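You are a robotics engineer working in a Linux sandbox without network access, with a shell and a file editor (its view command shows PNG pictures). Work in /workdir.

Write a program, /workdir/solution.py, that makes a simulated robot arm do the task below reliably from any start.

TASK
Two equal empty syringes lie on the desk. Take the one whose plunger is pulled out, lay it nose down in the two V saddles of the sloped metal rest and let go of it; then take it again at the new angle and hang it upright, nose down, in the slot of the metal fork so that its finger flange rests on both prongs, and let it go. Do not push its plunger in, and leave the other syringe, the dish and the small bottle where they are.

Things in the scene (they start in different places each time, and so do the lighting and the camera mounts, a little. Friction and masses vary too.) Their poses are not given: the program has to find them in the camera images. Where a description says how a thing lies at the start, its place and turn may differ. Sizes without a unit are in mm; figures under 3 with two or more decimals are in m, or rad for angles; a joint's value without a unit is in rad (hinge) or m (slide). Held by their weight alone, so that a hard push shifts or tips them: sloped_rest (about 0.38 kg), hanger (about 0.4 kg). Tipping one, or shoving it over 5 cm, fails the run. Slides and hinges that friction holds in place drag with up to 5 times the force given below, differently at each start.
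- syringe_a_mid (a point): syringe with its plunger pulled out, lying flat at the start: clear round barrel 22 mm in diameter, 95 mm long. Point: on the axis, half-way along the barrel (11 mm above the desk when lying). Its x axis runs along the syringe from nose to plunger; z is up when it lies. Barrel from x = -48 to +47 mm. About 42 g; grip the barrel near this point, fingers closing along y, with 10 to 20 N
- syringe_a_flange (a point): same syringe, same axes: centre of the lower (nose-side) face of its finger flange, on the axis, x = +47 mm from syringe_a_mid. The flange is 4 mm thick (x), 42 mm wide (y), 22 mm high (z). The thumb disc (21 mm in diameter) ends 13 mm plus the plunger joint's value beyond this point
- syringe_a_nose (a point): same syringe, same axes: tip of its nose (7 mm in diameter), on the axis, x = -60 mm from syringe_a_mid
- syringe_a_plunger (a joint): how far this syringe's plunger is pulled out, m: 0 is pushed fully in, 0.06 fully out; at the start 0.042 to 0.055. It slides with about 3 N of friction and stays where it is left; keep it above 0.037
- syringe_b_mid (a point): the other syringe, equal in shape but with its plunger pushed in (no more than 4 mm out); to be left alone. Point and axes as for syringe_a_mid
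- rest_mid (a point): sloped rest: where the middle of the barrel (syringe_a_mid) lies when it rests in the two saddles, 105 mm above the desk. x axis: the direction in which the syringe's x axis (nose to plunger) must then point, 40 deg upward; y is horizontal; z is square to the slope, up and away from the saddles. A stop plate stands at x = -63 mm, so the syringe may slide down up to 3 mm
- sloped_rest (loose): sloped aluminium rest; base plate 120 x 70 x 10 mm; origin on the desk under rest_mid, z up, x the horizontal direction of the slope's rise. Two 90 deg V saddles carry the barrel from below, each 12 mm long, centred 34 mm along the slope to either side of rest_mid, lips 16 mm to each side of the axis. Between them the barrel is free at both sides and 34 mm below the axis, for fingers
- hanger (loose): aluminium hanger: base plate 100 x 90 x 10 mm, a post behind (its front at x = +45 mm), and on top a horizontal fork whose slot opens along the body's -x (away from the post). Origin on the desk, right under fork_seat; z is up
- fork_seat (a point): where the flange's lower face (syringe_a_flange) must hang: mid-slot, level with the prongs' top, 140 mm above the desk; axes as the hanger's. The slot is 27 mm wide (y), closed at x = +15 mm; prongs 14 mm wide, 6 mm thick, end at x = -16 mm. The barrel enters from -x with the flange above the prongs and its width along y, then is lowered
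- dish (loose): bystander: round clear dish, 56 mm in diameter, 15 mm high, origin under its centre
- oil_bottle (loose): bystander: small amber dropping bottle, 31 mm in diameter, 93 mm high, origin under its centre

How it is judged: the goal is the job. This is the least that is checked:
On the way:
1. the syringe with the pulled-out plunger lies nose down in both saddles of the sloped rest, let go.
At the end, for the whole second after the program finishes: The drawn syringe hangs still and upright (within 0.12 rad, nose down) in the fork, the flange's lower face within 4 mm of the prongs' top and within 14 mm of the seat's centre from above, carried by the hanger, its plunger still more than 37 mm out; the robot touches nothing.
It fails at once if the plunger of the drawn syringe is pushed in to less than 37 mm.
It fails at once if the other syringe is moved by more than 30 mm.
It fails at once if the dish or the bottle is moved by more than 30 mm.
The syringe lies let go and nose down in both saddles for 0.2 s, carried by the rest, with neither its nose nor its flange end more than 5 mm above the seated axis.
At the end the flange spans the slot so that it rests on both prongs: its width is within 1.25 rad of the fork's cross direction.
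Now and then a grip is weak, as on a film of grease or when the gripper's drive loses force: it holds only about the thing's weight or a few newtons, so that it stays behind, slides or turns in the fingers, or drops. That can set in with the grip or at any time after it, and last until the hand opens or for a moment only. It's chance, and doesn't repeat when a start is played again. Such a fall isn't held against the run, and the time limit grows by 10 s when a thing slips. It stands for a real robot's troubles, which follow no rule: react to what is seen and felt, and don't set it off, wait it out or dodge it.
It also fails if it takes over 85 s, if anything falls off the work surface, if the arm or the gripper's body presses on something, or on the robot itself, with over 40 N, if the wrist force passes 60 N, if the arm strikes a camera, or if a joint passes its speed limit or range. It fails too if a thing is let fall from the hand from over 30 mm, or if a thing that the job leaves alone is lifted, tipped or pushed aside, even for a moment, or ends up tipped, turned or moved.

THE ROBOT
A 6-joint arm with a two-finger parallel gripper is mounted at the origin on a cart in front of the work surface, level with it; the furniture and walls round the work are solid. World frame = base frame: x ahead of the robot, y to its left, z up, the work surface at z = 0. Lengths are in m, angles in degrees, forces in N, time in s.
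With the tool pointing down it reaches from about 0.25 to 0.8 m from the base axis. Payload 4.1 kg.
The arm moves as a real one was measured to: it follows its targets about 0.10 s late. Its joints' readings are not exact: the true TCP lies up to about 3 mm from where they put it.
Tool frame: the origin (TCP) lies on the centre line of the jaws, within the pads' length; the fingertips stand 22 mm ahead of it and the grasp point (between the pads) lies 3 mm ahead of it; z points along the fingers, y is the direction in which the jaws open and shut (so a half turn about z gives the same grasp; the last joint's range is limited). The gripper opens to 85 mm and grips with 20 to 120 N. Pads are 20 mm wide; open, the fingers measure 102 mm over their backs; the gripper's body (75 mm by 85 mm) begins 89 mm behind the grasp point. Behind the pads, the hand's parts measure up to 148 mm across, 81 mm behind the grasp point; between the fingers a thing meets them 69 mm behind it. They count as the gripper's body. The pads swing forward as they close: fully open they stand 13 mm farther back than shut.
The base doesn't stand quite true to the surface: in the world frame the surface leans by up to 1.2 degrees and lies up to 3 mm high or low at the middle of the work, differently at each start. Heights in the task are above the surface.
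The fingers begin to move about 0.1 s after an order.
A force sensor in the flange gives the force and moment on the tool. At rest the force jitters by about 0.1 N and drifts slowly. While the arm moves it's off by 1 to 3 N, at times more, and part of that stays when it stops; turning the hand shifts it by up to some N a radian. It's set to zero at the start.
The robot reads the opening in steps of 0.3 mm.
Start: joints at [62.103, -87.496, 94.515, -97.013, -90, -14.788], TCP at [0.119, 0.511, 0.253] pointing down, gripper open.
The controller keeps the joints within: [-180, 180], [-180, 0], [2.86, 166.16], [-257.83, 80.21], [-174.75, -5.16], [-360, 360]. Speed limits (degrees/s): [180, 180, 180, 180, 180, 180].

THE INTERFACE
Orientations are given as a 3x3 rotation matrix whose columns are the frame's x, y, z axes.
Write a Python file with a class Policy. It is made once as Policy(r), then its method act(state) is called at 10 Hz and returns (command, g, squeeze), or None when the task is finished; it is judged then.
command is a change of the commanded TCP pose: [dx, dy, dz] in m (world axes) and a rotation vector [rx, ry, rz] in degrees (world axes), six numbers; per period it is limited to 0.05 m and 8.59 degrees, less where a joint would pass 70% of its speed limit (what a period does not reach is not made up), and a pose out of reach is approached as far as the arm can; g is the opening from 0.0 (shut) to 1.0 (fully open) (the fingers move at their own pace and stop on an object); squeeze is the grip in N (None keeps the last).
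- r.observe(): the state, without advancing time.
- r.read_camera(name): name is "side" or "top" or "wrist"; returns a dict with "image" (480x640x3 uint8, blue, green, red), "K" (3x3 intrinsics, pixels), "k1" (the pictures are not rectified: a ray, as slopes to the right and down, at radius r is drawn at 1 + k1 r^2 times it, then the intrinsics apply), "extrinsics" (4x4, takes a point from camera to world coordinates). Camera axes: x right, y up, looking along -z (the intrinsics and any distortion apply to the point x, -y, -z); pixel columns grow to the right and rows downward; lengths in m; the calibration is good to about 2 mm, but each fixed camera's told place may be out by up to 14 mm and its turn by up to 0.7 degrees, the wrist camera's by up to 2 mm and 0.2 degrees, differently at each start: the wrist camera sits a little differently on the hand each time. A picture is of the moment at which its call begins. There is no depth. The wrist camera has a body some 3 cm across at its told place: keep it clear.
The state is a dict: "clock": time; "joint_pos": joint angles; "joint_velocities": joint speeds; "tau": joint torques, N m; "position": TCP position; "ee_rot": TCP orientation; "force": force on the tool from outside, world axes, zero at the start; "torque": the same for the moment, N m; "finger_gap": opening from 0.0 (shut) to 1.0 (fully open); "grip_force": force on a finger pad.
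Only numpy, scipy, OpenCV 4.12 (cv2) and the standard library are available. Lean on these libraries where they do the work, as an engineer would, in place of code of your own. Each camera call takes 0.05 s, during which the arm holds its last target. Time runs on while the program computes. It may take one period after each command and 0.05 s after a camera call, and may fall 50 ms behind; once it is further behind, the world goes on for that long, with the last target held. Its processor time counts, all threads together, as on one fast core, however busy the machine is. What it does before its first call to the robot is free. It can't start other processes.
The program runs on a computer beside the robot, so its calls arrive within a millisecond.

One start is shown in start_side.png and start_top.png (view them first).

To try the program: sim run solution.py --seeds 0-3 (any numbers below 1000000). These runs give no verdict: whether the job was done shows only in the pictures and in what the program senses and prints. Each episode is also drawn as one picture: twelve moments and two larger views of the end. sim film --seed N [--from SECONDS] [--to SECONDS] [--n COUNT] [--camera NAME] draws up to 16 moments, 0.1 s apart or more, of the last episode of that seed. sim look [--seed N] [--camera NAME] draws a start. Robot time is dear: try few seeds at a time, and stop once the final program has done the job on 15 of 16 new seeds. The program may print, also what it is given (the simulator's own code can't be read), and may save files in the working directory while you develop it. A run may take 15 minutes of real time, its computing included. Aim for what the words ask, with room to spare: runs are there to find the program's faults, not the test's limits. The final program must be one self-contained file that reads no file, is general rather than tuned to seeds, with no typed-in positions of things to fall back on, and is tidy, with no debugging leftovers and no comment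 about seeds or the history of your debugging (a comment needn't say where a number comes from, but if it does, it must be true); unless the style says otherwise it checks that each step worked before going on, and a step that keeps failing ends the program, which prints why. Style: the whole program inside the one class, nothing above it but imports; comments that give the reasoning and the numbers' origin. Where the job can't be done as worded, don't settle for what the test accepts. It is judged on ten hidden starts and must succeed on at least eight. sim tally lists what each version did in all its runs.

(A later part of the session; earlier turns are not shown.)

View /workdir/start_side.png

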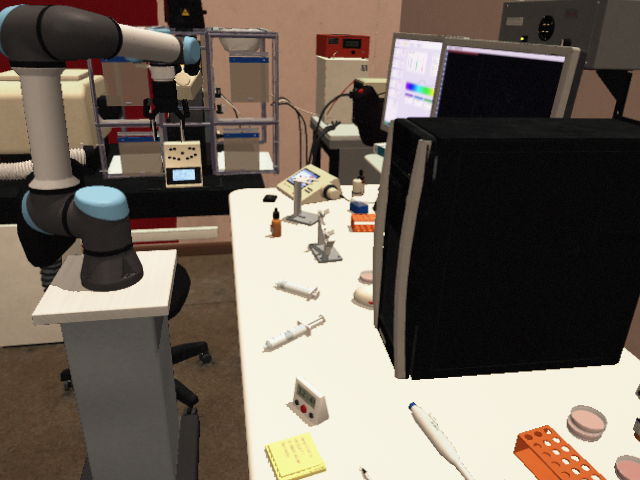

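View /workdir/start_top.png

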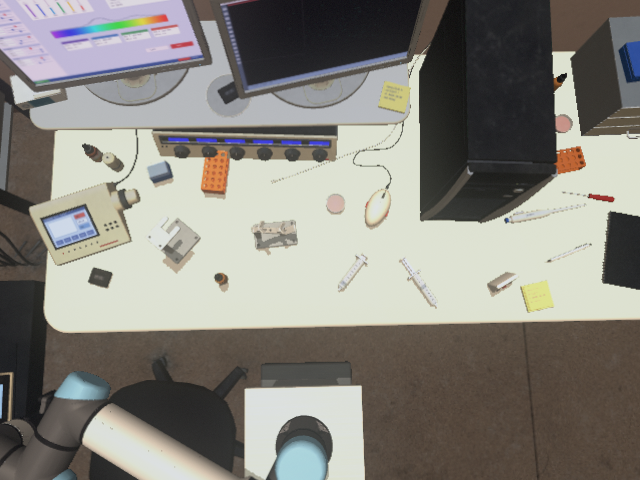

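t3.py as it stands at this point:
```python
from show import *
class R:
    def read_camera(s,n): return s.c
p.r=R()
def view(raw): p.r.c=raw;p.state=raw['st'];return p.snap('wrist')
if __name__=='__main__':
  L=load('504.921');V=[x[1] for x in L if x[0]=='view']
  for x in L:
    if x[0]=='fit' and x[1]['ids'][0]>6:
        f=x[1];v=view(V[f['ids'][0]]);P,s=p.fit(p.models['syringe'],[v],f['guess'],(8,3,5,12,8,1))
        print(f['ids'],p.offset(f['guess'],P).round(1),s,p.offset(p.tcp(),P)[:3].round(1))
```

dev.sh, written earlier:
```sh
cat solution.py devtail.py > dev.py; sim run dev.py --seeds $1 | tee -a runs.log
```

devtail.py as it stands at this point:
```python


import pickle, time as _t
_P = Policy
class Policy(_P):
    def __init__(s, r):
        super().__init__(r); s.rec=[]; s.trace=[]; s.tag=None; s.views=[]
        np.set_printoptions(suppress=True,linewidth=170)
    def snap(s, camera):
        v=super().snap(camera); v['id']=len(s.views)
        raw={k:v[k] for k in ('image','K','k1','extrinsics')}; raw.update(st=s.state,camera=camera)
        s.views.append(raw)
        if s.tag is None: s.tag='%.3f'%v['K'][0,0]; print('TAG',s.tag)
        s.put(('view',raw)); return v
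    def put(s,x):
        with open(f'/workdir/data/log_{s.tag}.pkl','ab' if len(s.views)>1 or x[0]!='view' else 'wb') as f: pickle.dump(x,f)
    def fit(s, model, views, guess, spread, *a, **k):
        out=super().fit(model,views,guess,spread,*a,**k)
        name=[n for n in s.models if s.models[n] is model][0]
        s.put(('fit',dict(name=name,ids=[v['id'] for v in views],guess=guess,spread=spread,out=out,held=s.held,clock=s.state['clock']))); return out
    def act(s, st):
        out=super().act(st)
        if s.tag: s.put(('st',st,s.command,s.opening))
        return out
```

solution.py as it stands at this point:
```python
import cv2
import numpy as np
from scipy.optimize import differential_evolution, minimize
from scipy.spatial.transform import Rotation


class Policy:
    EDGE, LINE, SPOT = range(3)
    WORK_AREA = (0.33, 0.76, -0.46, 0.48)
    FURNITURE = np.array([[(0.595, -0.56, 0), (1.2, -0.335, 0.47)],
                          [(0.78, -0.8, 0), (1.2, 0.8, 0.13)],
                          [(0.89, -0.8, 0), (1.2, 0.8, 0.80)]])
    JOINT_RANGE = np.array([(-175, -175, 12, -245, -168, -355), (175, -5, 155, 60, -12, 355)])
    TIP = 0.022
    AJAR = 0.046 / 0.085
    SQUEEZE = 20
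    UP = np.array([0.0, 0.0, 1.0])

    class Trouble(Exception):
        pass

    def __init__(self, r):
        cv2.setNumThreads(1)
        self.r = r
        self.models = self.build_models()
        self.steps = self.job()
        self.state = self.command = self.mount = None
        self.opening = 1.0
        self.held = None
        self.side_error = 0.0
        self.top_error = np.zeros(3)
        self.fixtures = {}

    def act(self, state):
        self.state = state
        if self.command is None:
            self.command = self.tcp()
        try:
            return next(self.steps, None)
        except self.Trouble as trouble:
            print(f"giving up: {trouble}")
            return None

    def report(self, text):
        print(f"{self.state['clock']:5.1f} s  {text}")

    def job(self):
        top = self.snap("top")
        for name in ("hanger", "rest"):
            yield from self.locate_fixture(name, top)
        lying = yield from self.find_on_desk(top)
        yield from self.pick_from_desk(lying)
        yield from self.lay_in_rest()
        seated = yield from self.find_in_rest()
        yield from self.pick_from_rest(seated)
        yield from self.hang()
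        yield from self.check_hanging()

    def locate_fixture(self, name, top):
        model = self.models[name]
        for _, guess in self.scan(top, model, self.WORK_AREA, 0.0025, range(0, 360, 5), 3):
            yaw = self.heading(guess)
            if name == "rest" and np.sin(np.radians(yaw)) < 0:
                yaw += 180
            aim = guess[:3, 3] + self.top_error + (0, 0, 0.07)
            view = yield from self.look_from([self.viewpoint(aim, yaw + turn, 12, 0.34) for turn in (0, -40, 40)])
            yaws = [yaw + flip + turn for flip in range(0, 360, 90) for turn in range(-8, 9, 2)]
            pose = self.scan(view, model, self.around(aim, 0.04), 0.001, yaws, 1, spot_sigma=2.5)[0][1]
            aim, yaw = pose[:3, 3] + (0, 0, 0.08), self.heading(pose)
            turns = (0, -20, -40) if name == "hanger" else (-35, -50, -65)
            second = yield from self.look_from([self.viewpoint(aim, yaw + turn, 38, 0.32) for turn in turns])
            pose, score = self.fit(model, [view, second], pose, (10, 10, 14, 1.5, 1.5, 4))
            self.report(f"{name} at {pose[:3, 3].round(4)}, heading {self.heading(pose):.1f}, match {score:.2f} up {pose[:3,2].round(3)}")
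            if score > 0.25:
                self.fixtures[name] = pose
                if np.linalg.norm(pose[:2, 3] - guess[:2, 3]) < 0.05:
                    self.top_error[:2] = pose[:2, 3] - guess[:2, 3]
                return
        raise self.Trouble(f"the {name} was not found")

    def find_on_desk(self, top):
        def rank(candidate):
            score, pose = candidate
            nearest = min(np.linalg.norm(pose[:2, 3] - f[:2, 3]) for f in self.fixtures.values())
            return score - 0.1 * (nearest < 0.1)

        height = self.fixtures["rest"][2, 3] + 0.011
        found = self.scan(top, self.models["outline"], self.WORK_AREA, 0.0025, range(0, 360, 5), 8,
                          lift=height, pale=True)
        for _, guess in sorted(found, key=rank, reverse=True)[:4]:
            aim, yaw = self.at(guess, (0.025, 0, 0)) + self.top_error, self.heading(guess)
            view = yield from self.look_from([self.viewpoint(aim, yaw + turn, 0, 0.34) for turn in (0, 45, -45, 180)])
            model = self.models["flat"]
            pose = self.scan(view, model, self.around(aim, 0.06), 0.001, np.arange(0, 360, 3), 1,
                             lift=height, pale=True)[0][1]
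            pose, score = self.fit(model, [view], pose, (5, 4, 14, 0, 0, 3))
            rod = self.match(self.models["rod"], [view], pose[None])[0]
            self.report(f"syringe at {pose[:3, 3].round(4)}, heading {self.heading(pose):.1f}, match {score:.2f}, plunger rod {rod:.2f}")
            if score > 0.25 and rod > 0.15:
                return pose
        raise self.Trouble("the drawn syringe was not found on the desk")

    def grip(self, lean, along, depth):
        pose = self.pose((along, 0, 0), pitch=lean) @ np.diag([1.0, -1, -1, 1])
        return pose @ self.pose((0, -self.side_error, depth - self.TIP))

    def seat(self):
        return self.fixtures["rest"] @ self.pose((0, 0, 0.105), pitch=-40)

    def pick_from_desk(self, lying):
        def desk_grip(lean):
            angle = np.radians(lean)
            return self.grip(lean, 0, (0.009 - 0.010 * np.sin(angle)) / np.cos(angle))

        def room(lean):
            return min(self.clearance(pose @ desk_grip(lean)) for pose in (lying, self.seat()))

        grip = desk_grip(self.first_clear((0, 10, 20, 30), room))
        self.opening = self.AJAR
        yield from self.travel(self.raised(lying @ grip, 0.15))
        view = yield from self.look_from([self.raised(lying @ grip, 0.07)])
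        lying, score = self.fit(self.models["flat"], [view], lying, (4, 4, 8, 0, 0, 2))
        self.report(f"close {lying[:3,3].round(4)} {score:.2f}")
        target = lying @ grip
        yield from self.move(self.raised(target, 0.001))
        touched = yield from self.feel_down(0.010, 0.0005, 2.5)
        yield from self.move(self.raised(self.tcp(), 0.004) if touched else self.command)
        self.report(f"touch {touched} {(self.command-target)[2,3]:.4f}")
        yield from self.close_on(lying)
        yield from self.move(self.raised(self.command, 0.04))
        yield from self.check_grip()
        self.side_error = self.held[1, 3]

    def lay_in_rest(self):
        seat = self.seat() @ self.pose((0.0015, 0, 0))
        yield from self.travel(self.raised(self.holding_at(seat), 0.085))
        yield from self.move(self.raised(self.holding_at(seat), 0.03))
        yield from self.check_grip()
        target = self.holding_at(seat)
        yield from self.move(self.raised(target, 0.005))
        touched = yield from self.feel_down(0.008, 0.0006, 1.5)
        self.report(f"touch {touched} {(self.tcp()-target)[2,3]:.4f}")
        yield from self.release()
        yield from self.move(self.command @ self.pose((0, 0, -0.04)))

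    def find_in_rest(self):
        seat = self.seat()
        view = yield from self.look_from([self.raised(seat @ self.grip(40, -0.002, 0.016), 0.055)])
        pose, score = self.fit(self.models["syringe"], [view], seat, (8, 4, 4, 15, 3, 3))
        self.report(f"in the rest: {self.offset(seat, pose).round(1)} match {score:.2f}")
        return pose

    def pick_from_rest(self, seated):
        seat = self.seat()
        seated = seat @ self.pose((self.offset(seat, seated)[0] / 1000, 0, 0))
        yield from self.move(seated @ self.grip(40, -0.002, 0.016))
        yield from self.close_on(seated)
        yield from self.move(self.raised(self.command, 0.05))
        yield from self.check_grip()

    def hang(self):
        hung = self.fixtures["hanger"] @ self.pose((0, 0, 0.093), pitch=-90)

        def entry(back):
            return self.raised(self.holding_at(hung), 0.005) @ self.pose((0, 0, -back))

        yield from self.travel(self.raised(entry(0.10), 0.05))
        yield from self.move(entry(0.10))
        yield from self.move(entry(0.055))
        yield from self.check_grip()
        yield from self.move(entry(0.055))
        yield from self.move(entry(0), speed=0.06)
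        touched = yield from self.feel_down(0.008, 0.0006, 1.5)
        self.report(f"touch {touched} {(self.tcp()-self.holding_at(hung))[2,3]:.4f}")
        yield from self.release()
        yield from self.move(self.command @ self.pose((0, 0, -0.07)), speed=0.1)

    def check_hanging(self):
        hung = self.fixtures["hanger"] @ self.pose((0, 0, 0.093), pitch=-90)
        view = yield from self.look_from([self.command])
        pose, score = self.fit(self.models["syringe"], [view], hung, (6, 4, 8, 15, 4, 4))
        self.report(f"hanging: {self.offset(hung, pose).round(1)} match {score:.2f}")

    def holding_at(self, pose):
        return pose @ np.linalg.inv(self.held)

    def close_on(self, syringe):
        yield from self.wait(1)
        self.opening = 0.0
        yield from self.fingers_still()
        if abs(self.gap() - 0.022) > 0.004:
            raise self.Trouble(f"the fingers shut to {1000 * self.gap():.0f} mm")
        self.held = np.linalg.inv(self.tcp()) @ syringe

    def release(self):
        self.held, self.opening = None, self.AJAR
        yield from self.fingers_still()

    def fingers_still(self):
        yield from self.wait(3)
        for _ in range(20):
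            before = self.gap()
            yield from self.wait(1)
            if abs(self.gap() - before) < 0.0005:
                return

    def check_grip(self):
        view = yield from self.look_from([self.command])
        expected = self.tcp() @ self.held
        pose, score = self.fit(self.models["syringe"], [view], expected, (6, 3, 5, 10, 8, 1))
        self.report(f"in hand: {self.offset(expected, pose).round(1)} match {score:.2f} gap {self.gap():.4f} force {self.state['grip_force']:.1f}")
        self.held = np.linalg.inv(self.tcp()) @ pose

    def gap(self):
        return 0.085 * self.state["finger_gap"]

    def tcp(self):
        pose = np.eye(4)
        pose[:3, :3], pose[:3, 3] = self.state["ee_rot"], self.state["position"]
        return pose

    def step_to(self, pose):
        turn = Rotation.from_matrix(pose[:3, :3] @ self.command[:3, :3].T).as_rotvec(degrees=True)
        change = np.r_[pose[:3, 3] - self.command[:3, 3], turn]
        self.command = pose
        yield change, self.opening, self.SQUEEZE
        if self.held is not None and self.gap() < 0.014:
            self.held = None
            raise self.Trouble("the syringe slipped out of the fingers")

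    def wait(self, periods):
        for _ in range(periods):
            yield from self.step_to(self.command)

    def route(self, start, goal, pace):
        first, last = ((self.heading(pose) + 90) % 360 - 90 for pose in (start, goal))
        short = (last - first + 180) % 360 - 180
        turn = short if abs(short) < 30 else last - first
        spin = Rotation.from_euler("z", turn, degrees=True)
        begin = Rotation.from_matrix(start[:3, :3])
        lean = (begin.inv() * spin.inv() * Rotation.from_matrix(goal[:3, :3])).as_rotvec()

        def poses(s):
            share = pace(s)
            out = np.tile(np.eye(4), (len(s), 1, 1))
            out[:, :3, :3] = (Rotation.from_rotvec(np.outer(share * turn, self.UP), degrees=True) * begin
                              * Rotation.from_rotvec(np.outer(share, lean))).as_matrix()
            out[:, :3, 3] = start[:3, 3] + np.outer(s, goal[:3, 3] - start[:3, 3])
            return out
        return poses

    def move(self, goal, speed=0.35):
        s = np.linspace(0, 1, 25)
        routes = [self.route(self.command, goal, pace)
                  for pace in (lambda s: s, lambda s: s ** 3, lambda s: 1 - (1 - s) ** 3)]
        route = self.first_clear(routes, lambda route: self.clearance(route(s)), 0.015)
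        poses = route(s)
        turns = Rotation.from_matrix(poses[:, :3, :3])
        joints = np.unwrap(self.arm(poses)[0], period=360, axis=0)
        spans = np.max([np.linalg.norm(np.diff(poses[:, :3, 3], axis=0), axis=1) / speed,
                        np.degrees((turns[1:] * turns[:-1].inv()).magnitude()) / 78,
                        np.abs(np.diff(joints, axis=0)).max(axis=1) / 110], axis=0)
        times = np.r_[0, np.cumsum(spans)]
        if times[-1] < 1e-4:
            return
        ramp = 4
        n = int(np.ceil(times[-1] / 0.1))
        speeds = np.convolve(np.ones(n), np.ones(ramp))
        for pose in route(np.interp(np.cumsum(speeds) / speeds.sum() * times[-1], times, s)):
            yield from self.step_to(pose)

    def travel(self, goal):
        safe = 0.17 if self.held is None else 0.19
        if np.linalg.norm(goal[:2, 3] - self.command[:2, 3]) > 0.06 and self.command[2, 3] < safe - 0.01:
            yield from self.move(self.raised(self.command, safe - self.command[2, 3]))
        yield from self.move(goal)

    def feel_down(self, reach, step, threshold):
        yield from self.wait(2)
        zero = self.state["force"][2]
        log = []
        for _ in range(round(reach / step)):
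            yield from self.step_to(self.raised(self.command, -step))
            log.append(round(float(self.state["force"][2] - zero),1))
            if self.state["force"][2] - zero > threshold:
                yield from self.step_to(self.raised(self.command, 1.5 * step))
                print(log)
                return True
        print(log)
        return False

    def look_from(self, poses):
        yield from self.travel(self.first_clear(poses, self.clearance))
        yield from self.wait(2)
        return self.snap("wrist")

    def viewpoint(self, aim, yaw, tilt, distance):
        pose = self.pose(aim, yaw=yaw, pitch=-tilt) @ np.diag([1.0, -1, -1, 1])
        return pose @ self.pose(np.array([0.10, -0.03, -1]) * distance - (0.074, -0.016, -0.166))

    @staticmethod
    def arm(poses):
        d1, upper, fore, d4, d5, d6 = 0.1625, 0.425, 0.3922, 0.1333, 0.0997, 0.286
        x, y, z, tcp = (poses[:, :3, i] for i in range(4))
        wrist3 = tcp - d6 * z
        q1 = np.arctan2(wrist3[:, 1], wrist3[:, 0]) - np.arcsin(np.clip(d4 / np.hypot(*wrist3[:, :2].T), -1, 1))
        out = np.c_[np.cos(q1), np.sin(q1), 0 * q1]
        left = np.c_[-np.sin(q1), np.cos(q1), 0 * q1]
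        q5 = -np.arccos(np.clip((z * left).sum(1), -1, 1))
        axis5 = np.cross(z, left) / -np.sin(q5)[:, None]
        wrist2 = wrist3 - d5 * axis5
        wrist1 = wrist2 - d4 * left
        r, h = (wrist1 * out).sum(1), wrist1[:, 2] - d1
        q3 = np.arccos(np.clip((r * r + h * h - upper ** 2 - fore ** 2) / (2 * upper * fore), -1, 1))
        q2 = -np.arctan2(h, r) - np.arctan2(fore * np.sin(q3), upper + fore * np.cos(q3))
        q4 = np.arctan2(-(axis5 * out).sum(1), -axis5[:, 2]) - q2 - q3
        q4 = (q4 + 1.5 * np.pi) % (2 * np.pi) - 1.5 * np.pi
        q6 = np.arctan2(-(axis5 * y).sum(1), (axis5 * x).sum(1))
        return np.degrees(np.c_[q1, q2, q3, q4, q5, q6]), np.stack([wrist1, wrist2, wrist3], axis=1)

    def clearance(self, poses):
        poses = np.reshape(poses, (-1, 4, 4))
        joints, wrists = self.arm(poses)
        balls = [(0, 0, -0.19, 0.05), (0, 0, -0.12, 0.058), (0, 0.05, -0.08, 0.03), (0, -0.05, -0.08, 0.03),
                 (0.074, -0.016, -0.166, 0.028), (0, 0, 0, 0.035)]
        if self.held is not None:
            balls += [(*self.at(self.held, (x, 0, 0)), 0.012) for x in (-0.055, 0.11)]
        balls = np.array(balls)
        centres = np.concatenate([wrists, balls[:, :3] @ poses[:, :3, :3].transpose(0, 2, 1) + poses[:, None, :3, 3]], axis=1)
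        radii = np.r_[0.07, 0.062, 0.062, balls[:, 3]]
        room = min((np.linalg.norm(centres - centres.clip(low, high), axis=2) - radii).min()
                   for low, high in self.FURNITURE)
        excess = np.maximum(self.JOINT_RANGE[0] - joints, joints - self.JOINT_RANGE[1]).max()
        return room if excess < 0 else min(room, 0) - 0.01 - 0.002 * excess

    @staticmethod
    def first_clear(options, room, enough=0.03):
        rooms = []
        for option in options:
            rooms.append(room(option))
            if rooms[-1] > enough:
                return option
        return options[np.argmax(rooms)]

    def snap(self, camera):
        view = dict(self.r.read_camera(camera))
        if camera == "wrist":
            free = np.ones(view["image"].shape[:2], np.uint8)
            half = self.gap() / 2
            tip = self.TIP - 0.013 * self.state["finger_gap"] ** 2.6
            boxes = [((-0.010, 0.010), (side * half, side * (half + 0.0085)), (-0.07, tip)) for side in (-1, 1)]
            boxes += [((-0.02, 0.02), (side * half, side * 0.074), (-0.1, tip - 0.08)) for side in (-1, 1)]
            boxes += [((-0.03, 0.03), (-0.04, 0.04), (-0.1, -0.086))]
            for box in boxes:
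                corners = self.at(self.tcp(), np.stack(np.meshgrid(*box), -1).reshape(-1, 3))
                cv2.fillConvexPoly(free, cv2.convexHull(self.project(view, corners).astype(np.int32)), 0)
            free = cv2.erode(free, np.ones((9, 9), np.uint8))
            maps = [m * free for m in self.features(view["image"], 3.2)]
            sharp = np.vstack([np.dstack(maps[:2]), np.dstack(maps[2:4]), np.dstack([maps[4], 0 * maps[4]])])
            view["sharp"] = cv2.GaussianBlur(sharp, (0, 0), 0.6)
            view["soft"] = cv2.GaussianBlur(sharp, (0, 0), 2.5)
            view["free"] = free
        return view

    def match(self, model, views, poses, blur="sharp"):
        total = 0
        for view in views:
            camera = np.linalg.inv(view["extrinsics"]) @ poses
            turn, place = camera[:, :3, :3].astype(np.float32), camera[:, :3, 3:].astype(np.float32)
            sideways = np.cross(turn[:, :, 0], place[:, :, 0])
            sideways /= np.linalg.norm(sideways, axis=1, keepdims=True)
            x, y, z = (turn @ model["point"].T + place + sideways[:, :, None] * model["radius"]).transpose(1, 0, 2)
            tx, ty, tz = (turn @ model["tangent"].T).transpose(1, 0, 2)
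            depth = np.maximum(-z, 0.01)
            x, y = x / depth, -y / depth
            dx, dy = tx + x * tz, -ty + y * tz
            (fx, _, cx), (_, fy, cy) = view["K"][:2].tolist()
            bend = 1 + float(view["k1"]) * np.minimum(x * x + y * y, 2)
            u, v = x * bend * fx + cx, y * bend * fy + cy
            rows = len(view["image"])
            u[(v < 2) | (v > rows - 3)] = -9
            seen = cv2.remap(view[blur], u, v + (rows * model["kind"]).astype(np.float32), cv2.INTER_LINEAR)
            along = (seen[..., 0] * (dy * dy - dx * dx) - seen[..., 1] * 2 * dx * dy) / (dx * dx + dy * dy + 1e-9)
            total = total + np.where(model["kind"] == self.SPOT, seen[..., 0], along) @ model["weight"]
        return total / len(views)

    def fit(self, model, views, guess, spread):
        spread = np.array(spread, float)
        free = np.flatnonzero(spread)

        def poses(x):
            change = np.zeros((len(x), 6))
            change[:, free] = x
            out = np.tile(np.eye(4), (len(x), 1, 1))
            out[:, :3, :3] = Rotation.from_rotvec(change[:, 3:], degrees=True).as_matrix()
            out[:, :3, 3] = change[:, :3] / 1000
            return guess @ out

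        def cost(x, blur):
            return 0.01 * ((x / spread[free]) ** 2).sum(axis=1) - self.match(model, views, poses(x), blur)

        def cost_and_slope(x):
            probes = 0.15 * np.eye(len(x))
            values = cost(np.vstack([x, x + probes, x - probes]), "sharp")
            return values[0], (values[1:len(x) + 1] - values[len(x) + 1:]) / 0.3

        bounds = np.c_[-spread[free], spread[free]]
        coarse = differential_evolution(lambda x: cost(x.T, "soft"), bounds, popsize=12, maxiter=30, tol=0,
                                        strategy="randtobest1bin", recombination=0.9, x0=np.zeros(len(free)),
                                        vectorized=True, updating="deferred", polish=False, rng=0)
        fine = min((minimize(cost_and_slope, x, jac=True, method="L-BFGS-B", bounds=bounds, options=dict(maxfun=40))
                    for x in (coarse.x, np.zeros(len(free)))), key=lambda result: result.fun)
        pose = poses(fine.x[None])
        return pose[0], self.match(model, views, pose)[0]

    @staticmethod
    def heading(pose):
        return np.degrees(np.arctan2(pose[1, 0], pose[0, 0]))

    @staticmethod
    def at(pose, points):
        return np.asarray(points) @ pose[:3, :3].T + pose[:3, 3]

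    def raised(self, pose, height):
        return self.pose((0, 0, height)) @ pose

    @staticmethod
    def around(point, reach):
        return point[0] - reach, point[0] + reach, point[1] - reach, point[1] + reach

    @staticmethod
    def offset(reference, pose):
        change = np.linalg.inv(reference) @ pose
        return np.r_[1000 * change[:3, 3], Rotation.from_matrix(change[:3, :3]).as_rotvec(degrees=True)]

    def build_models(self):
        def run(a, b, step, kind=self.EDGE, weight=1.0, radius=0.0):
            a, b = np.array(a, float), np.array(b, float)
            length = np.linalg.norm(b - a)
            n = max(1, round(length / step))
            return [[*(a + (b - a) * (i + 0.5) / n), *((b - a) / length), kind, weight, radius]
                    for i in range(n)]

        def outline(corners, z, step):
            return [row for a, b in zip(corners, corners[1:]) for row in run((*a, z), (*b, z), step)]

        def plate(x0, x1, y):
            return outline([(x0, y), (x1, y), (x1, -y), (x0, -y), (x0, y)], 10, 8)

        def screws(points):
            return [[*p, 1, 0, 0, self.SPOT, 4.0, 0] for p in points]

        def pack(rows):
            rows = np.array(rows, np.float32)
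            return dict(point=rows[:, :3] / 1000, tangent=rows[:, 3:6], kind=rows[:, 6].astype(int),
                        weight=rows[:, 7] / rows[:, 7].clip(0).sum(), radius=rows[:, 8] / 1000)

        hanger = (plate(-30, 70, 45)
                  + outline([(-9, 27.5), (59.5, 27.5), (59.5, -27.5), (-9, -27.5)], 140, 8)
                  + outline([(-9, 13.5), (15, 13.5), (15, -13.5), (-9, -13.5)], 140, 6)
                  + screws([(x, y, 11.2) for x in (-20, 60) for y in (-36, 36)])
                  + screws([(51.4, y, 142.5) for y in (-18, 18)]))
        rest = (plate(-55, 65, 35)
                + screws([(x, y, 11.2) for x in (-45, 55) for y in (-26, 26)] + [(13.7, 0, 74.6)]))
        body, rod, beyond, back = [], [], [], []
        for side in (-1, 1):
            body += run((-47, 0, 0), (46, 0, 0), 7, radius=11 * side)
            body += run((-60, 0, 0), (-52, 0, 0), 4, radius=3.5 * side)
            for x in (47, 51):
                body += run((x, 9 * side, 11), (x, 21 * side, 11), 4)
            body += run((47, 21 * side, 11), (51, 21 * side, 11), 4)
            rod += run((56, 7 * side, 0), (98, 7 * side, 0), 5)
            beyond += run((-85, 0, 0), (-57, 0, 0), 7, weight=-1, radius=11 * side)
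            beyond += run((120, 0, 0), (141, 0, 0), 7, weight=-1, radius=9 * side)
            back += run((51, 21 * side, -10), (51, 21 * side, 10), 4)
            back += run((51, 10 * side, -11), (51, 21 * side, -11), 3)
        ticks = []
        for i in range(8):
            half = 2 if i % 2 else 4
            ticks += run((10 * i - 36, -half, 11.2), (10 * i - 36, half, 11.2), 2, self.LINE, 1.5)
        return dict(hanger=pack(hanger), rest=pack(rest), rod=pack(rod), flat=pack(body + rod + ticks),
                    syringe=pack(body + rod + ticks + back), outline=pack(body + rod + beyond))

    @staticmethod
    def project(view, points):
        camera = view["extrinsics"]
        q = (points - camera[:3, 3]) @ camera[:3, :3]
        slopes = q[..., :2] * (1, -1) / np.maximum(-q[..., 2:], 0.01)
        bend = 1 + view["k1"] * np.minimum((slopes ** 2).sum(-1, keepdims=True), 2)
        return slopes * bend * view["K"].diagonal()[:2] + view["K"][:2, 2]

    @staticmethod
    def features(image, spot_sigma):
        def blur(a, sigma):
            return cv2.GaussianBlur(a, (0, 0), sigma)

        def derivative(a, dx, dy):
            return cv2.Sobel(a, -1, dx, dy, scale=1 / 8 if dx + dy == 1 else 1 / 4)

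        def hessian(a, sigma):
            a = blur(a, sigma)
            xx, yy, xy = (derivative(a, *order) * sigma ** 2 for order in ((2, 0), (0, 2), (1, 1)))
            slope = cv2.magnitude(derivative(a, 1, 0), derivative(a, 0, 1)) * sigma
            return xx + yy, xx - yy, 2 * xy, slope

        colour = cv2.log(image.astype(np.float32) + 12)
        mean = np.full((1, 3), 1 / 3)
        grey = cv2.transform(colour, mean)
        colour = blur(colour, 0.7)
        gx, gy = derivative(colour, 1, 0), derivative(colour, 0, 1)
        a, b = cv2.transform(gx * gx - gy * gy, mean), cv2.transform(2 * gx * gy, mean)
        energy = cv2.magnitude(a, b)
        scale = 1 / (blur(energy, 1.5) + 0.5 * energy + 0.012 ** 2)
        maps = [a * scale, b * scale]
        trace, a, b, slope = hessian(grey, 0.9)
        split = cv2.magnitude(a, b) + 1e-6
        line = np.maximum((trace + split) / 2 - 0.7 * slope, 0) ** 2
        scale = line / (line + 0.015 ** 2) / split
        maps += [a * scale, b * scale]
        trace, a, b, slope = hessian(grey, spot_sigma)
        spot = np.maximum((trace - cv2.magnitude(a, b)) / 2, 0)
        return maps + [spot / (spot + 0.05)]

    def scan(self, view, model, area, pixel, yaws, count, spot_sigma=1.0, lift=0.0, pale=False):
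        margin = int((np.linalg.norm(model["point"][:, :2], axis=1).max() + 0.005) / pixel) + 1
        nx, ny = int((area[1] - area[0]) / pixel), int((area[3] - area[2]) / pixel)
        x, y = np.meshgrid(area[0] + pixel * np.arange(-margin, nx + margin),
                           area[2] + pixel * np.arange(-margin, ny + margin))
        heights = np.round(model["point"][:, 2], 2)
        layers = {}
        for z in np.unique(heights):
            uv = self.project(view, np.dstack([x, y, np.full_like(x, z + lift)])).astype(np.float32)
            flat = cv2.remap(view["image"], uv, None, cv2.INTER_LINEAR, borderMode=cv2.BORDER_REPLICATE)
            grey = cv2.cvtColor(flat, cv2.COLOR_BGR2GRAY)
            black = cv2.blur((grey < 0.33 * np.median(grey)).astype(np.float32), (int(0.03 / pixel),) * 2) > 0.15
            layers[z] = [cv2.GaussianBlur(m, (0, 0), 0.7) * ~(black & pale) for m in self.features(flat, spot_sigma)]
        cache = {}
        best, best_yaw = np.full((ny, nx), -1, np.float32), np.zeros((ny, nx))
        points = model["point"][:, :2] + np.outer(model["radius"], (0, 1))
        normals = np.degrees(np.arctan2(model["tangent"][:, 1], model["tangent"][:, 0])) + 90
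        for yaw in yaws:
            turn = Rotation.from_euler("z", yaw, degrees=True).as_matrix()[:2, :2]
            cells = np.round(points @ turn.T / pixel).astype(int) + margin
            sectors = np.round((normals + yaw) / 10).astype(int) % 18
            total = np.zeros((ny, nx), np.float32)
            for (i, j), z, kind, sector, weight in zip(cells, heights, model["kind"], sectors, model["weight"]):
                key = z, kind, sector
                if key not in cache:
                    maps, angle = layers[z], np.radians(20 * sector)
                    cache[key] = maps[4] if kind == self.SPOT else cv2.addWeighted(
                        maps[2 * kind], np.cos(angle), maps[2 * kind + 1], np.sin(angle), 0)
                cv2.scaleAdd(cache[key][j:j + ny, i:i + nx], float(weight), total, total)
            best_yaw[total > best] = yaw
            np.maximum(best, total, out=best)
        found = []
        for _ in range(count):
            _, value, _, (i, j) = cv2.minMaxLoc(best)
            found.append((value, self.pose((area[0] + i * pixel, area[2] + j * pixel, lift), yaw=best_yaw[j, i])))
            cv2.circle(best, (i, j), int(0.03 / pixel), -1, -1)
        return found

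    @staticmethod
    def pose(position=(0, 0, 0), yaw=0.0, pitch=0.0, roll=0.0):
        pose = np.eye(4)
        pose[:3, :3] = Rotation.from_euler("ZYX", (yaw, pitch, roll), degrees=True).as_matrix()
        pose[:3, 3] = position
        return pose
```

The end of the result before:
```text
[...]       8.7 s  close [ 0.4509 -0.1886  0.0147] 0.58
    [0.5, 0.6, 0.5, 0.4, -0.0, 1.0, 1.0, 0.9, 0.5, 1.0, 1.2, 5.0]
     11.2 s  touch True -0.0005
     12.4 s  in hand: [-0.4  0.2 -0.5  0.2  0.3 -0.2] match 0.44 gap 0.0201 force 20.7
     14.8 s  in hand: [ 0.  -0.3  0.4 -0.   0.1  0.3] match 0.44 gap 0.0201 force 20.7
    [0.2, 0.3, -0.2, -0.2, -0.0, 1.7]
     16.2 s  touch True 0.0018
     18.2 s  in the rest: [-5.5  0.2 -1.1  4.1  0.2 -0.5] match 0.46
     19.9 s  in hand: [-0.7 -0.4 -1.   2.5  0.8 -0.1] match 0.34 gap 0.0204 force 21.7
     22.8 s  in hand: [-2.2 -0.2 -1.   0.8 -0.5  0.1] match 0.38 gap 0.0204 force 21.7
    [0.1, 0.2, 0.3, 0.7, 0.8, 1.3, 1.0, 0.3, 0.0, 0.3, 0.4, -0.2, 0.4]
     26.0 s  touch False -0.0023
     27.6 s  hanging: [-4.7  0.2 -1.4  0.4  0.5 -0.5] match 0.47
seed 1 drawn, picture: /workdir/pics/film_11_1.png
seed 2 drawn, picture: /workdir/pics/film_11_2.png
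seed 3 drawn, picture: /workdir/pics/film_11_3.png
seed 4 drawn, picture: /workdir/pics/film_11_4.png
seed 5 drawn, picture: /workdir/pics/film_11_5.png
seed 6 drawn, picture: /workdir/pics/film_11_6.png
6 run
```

```bash
cd /workdir; sed -i "s|s.tag='%.3f'%v\['K'\]\[0,0\]|s.tag='%06d'%(int(abs(v['extrinsics'][:3,3].sum())*1e7)%1000000)|" devtail.py; sim film --seed 5 --from 26 --to 31 --n 12 --camera wrist;  sim film --seed 3 --from 27 --to 32 --n 12 --camera wrist
```

View /workdir/pics/film_11_5.png

```text
picture: /workdir/pics/part_0_5.png
picture: /workdir/pics/part_1_3.png
```

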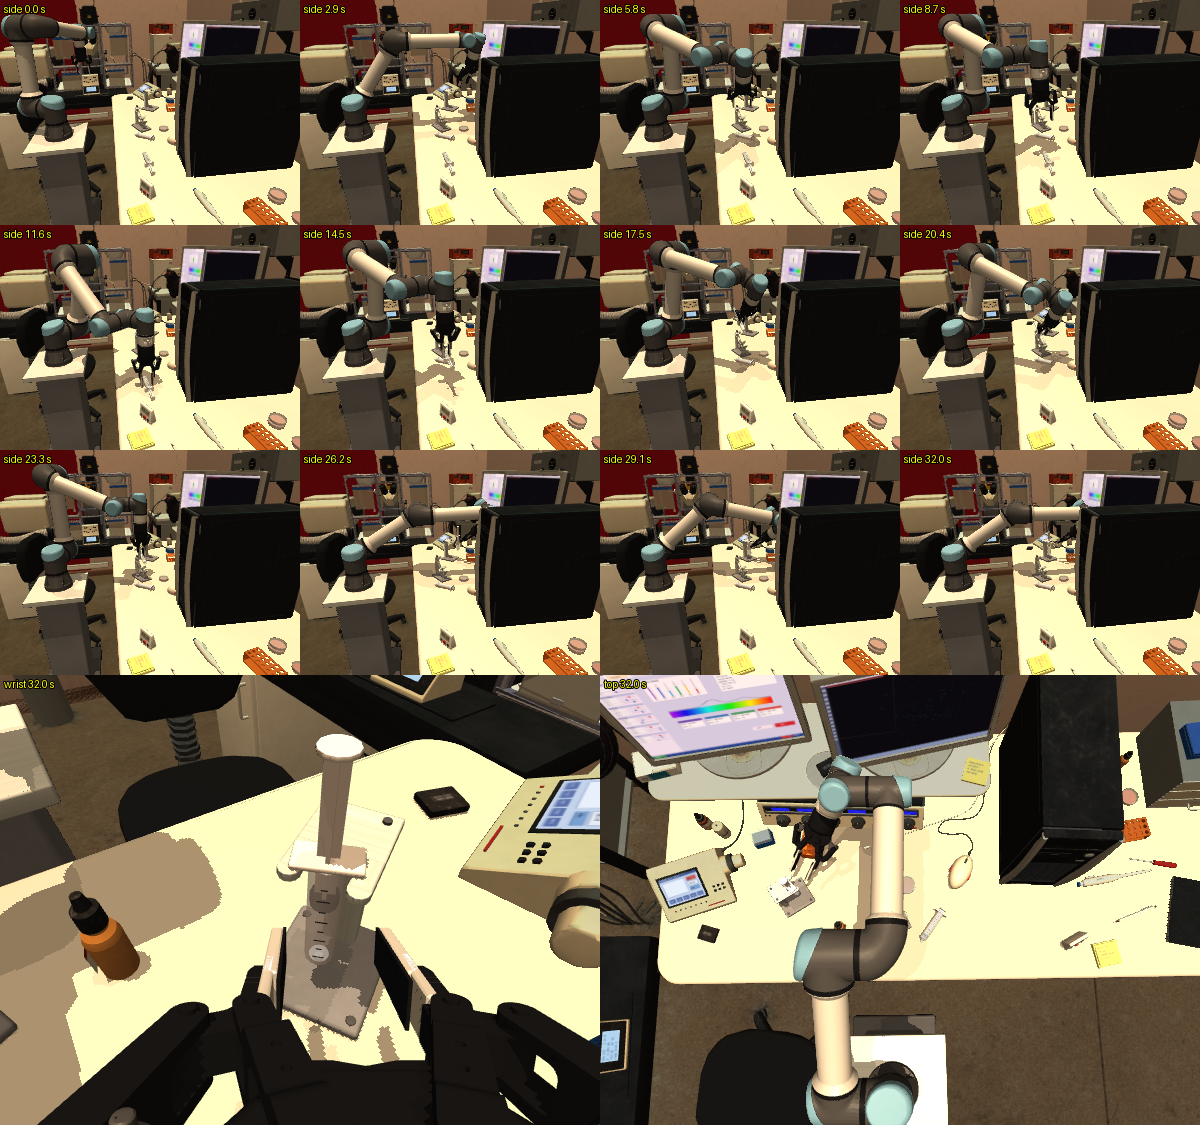

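```bash
cd /workdir; cat > t4.py <<'E'
from t3 import *
L=load('504.921');V=[x[1] for x in L if x[0]=='view'];F=[x[1] for x in L if x[0]=='fit']
I=[]
for f,T,b in ((F[-1],F[-1]['guess'],0),(F[-1],F[-1]['out'][0],0),(F[4],F[4]['out'][0],0),(F[-2],F[-2]['out'][0],0)):
    v=V[f['ids'][0]];im=draw(v,'syringe',T,k=5);c=(p.project(v,p.at(T,(.03,0,0)))*5).astype(int)
    I.append(im[c[1]-450:c[1]+450,c[0]-400:c[0]+400])
cv2.imwrite('m.png',np.vstack([np.hstack(I[:2]),np.hstack(I[2:])]))
E
python3 t4.py
```

View /workdir/m.png

```text
Traceback (most recent call last):
  File "/workdir/t4.py", line 7, in <module>
    cv2.imwrite('m.png',np.vstack([np.hstack(I[:2]),np.hstack(I[2:])]))
                                                    ~~~~~~~~~^^^^^^^
ValueError: all the input array dimensions except for the concatenation axis must match exactly, but along dimension 0, the array at index 0 has size 900 and the array at index 1 has size 0
```

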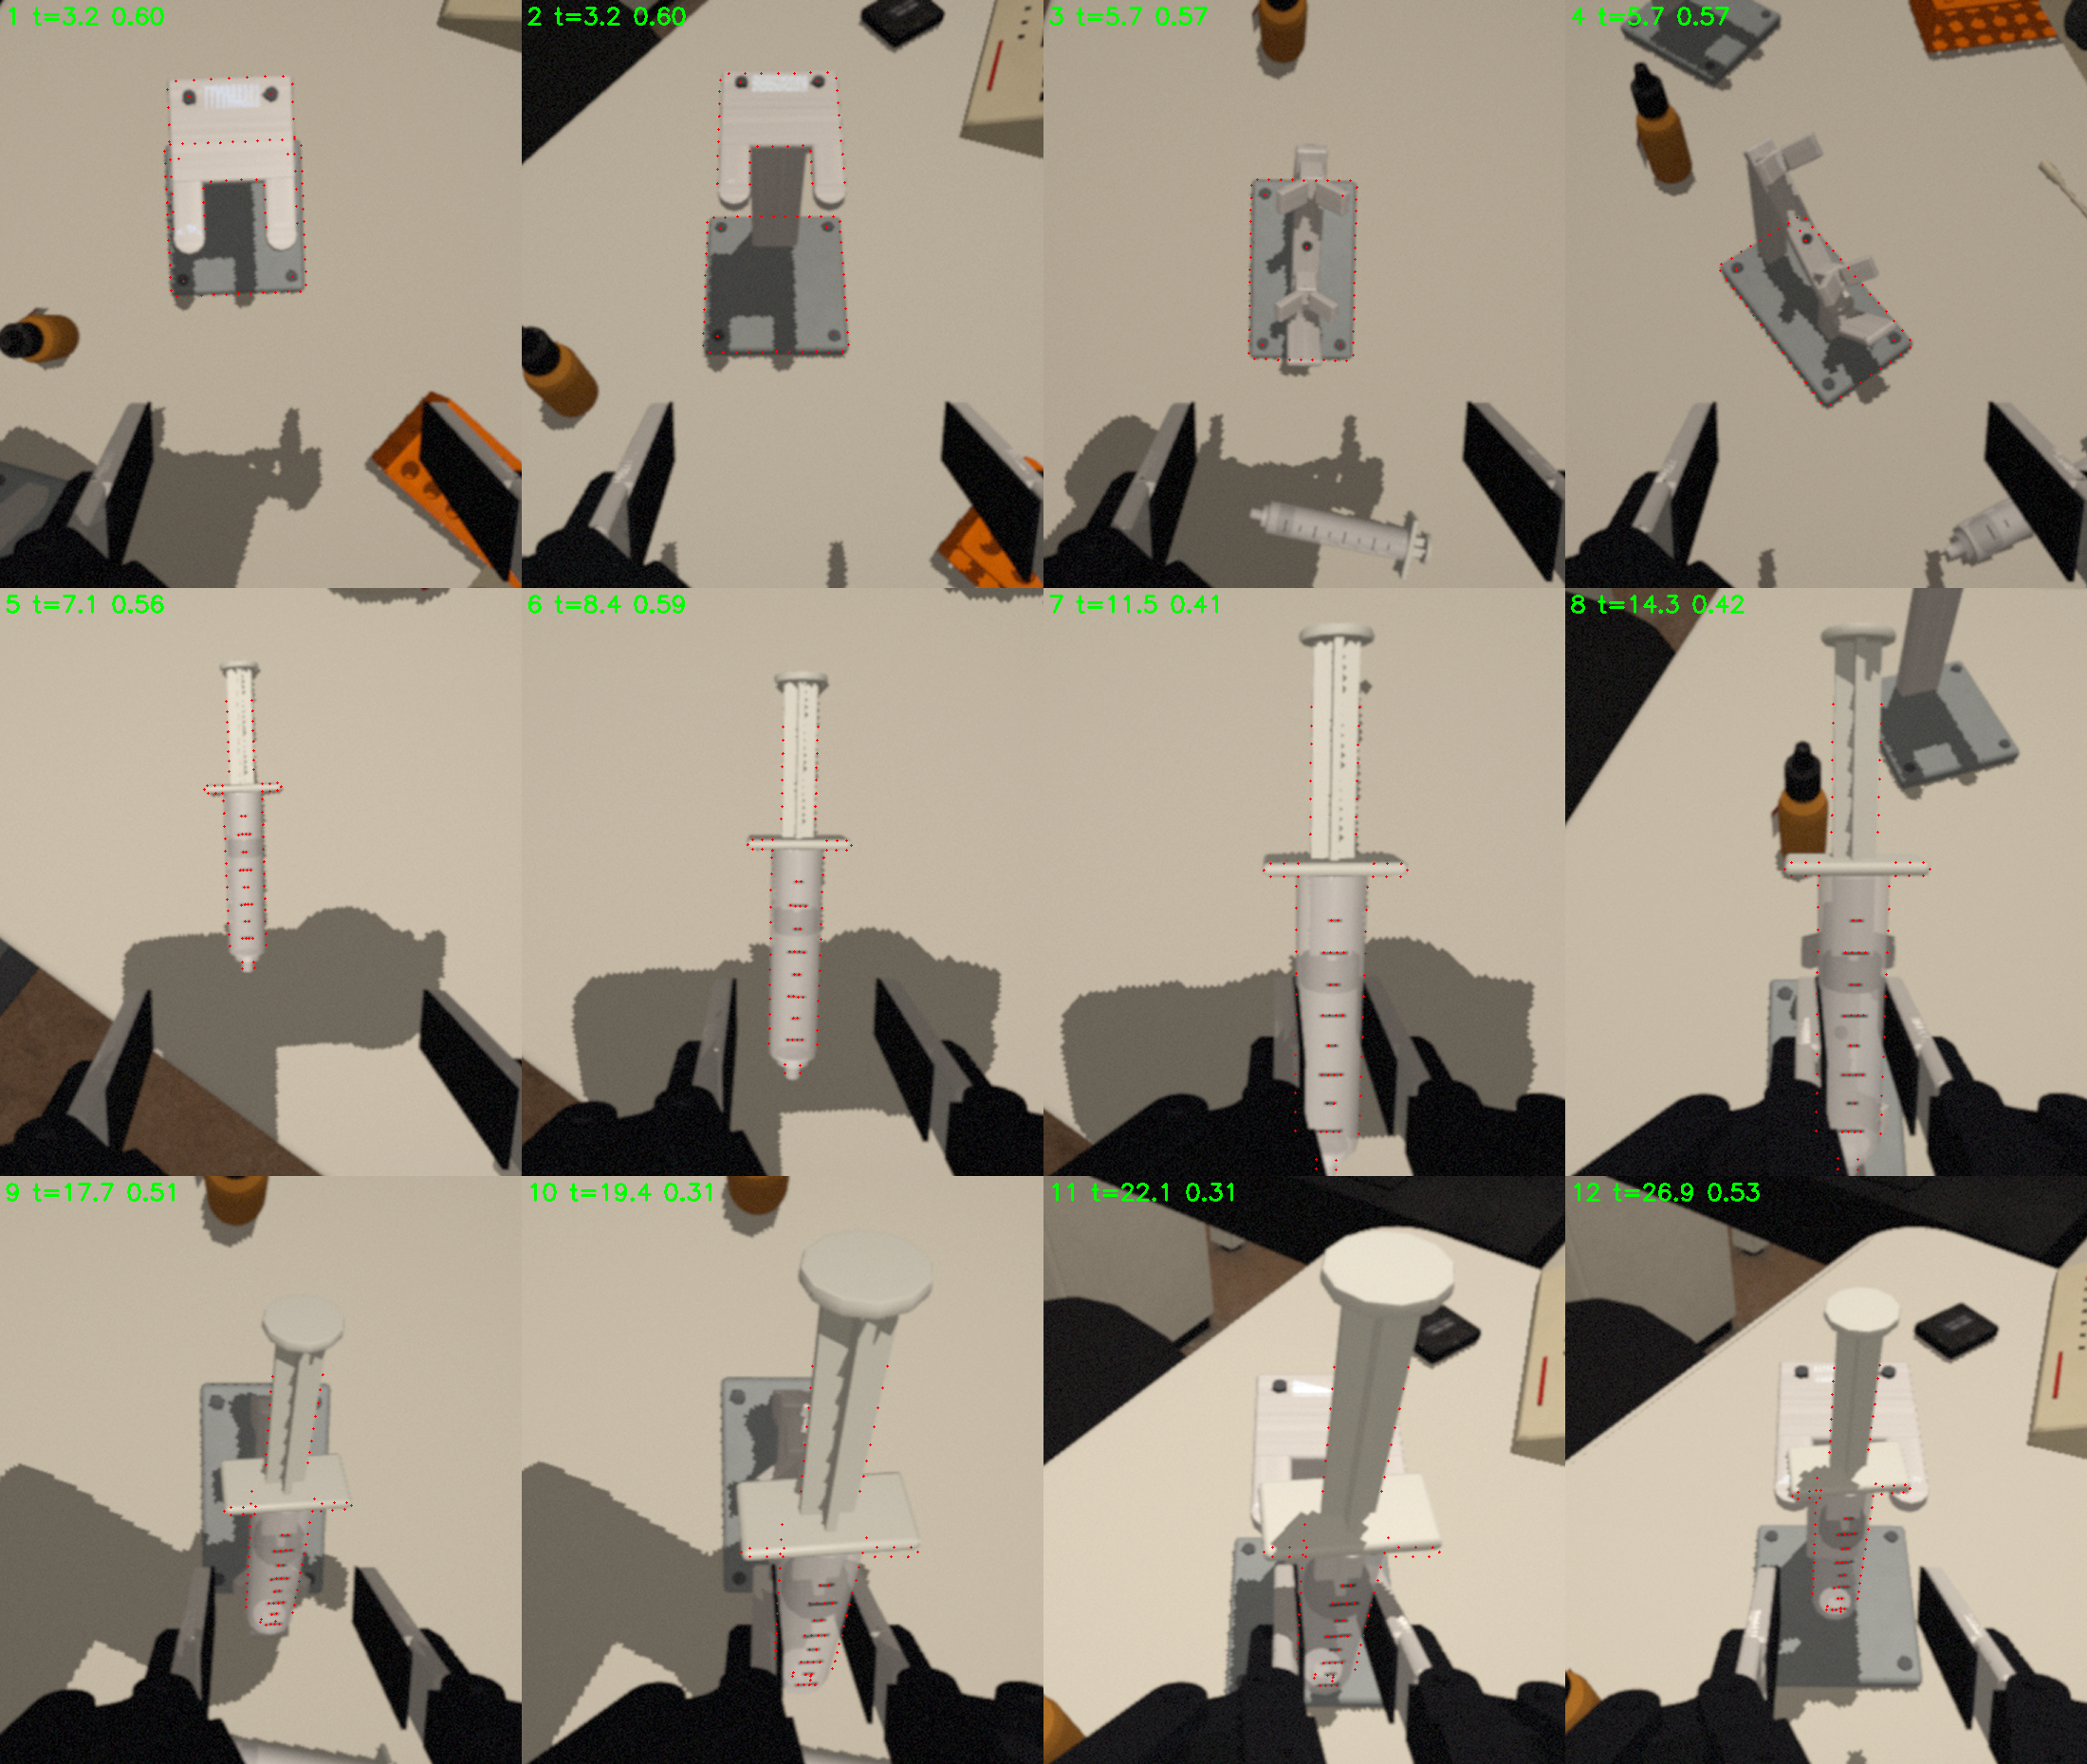

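```bash
cd /workdir; cat > ed.py <<'E'
s=open('solution.py').read()
def sub(a,b):
    global s
    assert s.count(a)==1,(a,s.count(a)); s=s.replace(a,b)
def between(a,b,new):
    global s
    i=s.index(a);j=s.index(b,i); s=s[:i]+new+s[j:]
def save(): open('solution.py','w').write(s)
E
python3 - <<'E'
from ed import *
sub("self.state = self.command = self.mount = None","self.state = self.command = self.origin = None\n        self.hand_turn = 0")
between("    def grip(self","    def pick_from_desk",'''    def grip(self, lean, along, depth, roll=0.0):
        pose = self.pose(roll=roll) @ self.pose((along, 0, 0), pitch=lean) @ np.diag([1.0, -1, -1, 1])
        return pose @ self.pose((0, -self.side_error, depth - self.TIP))

    def present_grip(self):
        axis, middle = self.held[:3, 0], self.held[:3, 3]
        along = -middle[0] / axis[0]
        return (np.degrees(np.arctan2(-axis[2], axis[0])), along, self.TIP - middle[2] - along * axis[2],
                np.degrees(np.arctan2(-self.held[1, 2], -self.held[1, 1])))

    def seat(self):
        return self.fixtures["rest"] @ self.pose((0, 0, 0.105), pitch=-40)

    def hung(self, back=0.0, lift=0.0):
        return self.fixtures["hanger"] @ self.pose((-back, 0, 0.093 + lift + 0.84 * back), pitch=-90)

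''')
between("    def pick_from_rest","    def check_hanging",'''    def pick_from_rest(self, seated):
        def room(turn):
            grip = self.grip(40, -0.002, 0.016, turn)
            return self.clearance([self.hung(0.046, lift) @ grip for lift in (0.005, 0.06)])

        self.hand_turn = self.first_clear((0, -6, -12, -18, -24, -30), room)
        along, _, _, roll, _, _ = self.offset(self.seat(), seated)
        seated = self.seat() @ self.pose((max(along / 1000, -0.003), 0, 0), roll=roll)
        target = seated @ self.grip(40, -0.002, 0.016, np.clip(roll + self.hand_turn, -30, 30) - roll)
        yield from self.move(target @ self.pose((0, 0, -0.045)))
        yield from self.move(target, speed=0.15)
        yield from self.close_on(seated)
        yield from self.move(self.raised(self.command, 0.04))
        yield from self.check_grip()

    def hang(self):
        def entry(back, lift):
            return self.holding_at(self.hung(back, lift) @ self.pose(roll=self.hand_turn - self.present_grip()[3]))

        self.report(f"turn {self.hand_turn} {np.round(self.present_grip(),4)}")
        yield from self.travel(entry(0.046, 0.06))
        yield from self.check_grip()
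        yield from self.move(entry(0.046, 0.005))
        yield from self.check_grip()
        yield from self.move(entry(0.046, 0.005))
        yield from self.move(entry(0, 0.005), speed=0.08)
        yield from self.check_grip()
        touched = yield from self.feel_down(0.012, 0.0006, 2)
        self.report(f"touch {touched} {(self.tcp()-entry(0,0))[2,3]:.4f}")
        yield from self.release()
        yield from self.move(self.command @ self.pose((0, 0, -0.06)), speed=0.1)

''')
sub('''        hung = self.fixtures["hanger"] @ self.pose((0, 0, 0.093), pitch=-90)\n''',"        hung = self.hung()\n")
sub("safe = 0.17 if self.held is None else 0.19","safe = 0.17 if self.held is None else 0.20")
sub("(-175, -175, 12, -245","(-175, -175, 18, -245")
save()
E
sh dev.sh 3,5,1,2 | cut -c1-150
```

```text
seed 3: ran (33.12 s, 0.47 s of it while the program computed)
  peaks (forces smoothed over 0.04 s; joint_speed as a share of its limit): {'wrist_N': 6.07, 'joint_speed': 0.53}
  printed:
    TAG 681372
      3.5 s  hanger at [0.6346 0.3333 0.0049], heading 139.6, match 0.61 up [-0.021 -0.004  1.   ]
      6.3 s  rest at [0.6308 0.026  0.002 ], heading 109.1, match 0.57 up [-0.017 -0.002  1.   ]
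      9.7 s  syringe at [ 0.5281 -0.2195  0.0073], heading -97.4, match 0.56, plunger rod 0.70
     11.1 s  close [ 0.5279 -0.2199  0.0077] 0.60
    [0.4, 0.4, 0.6, 0.4, 0.3, 0.6, 0.4, 0.2, 0.4, 3.2]
     13.3 s  touch True 0.0005
     14.5 s  in hand: [-1.9 -0.1 -3.  -1.6  6.  -0.1] match 0.51 gap 0.0201 force 20.8
     18.4 s  in hand: [ 0.1  0.2  0.5  1.4 -0.1  0.1] match 0.43 gap 0.0201 force 20.8
    [0.2, 0.2, 0.6, 0.8, 0.5, 1.0, 1.7]
     19.8 s  touch True 0.0012
     21.8 s  in the rest: [-6.5  1.2 -1.7  5.2  3.  -1.3] match 0.53
     24.2 s  in hand: [-1.2  0.5 -0.7  1.   1.9 -0.6] match 0.27 gap 0.0204 force 22.1
     24.2 s  turn -18 [ 38.0118  -0.0011   0.0154 -18.9902]
     26.0 s  in hand: [-1.3 -0.2 -0.3 -0.1  0.8 -0.5] match 0.30 gap 0.0204 force 22.1
     26.8 s  in hand: [-0.3  0.1 -0.1  0.2  0.1 -0.1] match 0.30 gap 0.0204 force 22.1
     28.5 s  in hand: [-0.6 -0.3 -0.3 -0.3 -0.1  0.2] match 0.31 gap 0.0204 force 22.1
    [-0.2, -0.5, 0.1, 0.0, 0.3, 0.4, 0.3, 0.5, 0.4, 0.2, 0.8, 1.3, 1.2, 6.8]
     30.3 s  touch True -0.0032
     31.8 s  hanging: [-4.6 -0.7 -1.3  1.   0.6 -0.3] match 0.50
seed 5: ran (15.05 s, 0.5 s of it while the program computed)
  peaks (forces smoothed over 0.04 s; joint_speed as a share of its limit): {'wrist_N': 14.11, 'joint_speed': 0.48}
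  printed:
    TAG 614276
      3.5 s  hanger at [0.5965 0.291  0.0061], heading 138.6, match 0.58 up [-0.001 -0.018  1.   ]
      6.2 s  rest at [0.4768 0.0032 0.0026], heading 114.2, match 0.55 up [ 0.002 -0.007  1.   ]
      9.2 s  syringe at [ 0.454  -0.3468  0.0052], heading -86.3, match 0.54, plunger rod 0.67
     10.5 s  close [ 0.4542 -0.3472  0.0047] 0.56
    [-0.1, 0.0, -0.1, 0.3, -0.1, 0.3, -0.3, 0.1, 0.4, 2.5, 11.2]
     12.8 s  touch True 0.0003
    giving up: the syringe slipped out of the fingers
seed 1: ran (30.72 s, 0.47 s of it while the program computed)
  peaks (forces smoothed over 0.04 s; joint_speed as a share of its limit): {'wrist_N': 5.99, 'joint_speed': 0.41}
  printed:
    TAG 121371
      3.3 s  hanger at [ 0.5957  0.3148 -0.0006], heading 123.8, match 0.56 up [0.014 0.001 1.   ]
      6.1 s  rest at [0.4436 0.0455 0.0016], heading 95.5, match 0.59 up [0.009 0.    1.   ]
      7.9 s  syringe at [ 0.4639 -0.3939  0.0104], heading 50.0, match 0.52, plunger rod 0.72
      9.3 s  close [ 0.4635 -0.3937  0.0117] 0.54
    [0.7, 0.3, 0.6, 0.8, 0.7, 0.2, 0.3, 5.1]
     11.3 s  touch True 0.0015
     12.5 s  in hand: [-2.3  0.7 -1.2 -2.6  7.2 -0.6] match 0.44 gap 0.0201 force 20.8
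     15.6 s  in hand: [ 0.  -0.1  0.2  0.  -0.4 -0.1] match 0.38 gap 0.0201 force 20.9
    [0.2, 0.1, -0.3, 0.3, 0.4, 0.2, 1.2, 2.3]
     17.1 s  touch True 0.0006
     19.1 s  in the rest: [-6.   1.6 -2.6  4.1  1.3 -2.4] match 0.49
     21.4 s  in hand: [-1.8  0.8 -1.7 -0.4  1.1 -0.4] match 0.35 gap 0.0204 force 21.9
     21.4 s  turn 0 [38.9397 -0.0015  0.0138  0.3627]
     23.3 s  in hand: [-2.5 -0.3 -1.1  0.2 -0.  -0.2] match 0.37 gap 0.0204 force 21.9
     24.1 s  in hand: [-1.3  0.1 -0.6  0.4  0.5 -0.2] match 0.39 gap 0.0204 force 21.9
     25.8 s  in hand: [ 0.  -0.  -0.  -0.  -0.3  0.1] match 0.41 gap 0.0204 force 21.9
    [-0.2, -0.1, -0.5, -0.5, -0.6, 0.0, 0.2, 0.3, -0.2, -0.2, -0.2, -0.6, -0.5, -0.6, -0.4, -0.1, 4.4]
     27.9 s  touch True -0.0045
     29.4 s  hanging: [-4.1 -0.4  0.5  0.1  0.3 -0.2] match 0.51
seed 2: ran (31.95 s, 0.5 s of it while the program computed)
  peaks (forces smoothed over 0.04 s; joint_speed as a share of its limit): {'wrist_N': 9.64, 'joint_speed': 0.6}
  printed:
    TAG 774405
      3.1 s  hanger at [0.54   0.3758 0.006 ], heading 130.0, match 0.59 up [-0.009 -0.012  1.   ]
      5.9 s  rest at [0.426  0.0914 0.0003], heading 99.2, match 0.58 up [-0.007 -0.013  1.   ]
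      8.0 s  syringe at [ 0.4753 -0.0533  0.0076], heading -37.5, match 0.52, plunger rod 0.75
      9.4 s  close [ 0.475  -0.0537  0.0081] 0.58
    [0.2, 0.0, 0.2, 0.1, 0.1, 0.1, 6.6]
     11.3 s  touch True 0.0020
     12.6 s  in hand: [ 0.1  0.4  0.3  0.1  1.  -0.4] match 0.43 gap 0.0201 force 20.6
     16.2 s  in hand: [ 0.1 -0.   0.3  0.  -0.   0.2] match 0.37 gap 0.0201 force 20.6
    [0.2, -0.2, -0.3, -0.4, -0.1, -0.8, -0.4, -0.2, -0.7, 0.2, 0.3, 5.7]
     18.1 s  touch True -0.0017
     20.1 s  in the rest: [-7.8  0.3 -3.3  1.6  0.6 -0.1] match 0.48
     22.5 s  in hand: [-3.3 -0.2 -1.8 -0.8  0.7 -0.1] match 0.38 gap 0.0204 force 22.1
     22.5 s  turn 0 [39.3029 -0.0002  0.0136  0.7497]
     24.4 s  in hand: [-2.2 -0.3 -0.9 -0.2  0.1 -0. ] match 0.44 gap 0.0204 force 22.1
     25.2 s  in hand: [-0.1 -0.  -0.   0.  -0.1  0. ] match 0.42 gap 0.0204 force 22.1
     26.9 s  in hand: [-0.2  0.2 -0.1 -0.  -0.1 -0.1] match 0.42 gap 0.0204 force 22.1
    [0.2, 0.1, -0.0, -0.1, 0.1, -0.1, 0.0, -0.4, -0.3, -0.1, -0.3, -0.3, -0.4, -0.5, -0.1, 0.1, 0.9, 7.5]
     29.1 s  touch True -0.0051
     30.6 s  hanging: [-4.2  0.1  0.1 -0.7  0.3 -0.2] match 0.48
seed 1 drawn, picture: /workdir/pics/film_15_1.png
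seed 2 drawn, picture: /workdir/pics/film_15_2.png
seed 3 drawn, picture: /workdir/pics/film_15_3.png
seed 5 drawn, picture: /workdir/pics/film_15_5.png
4 run
```

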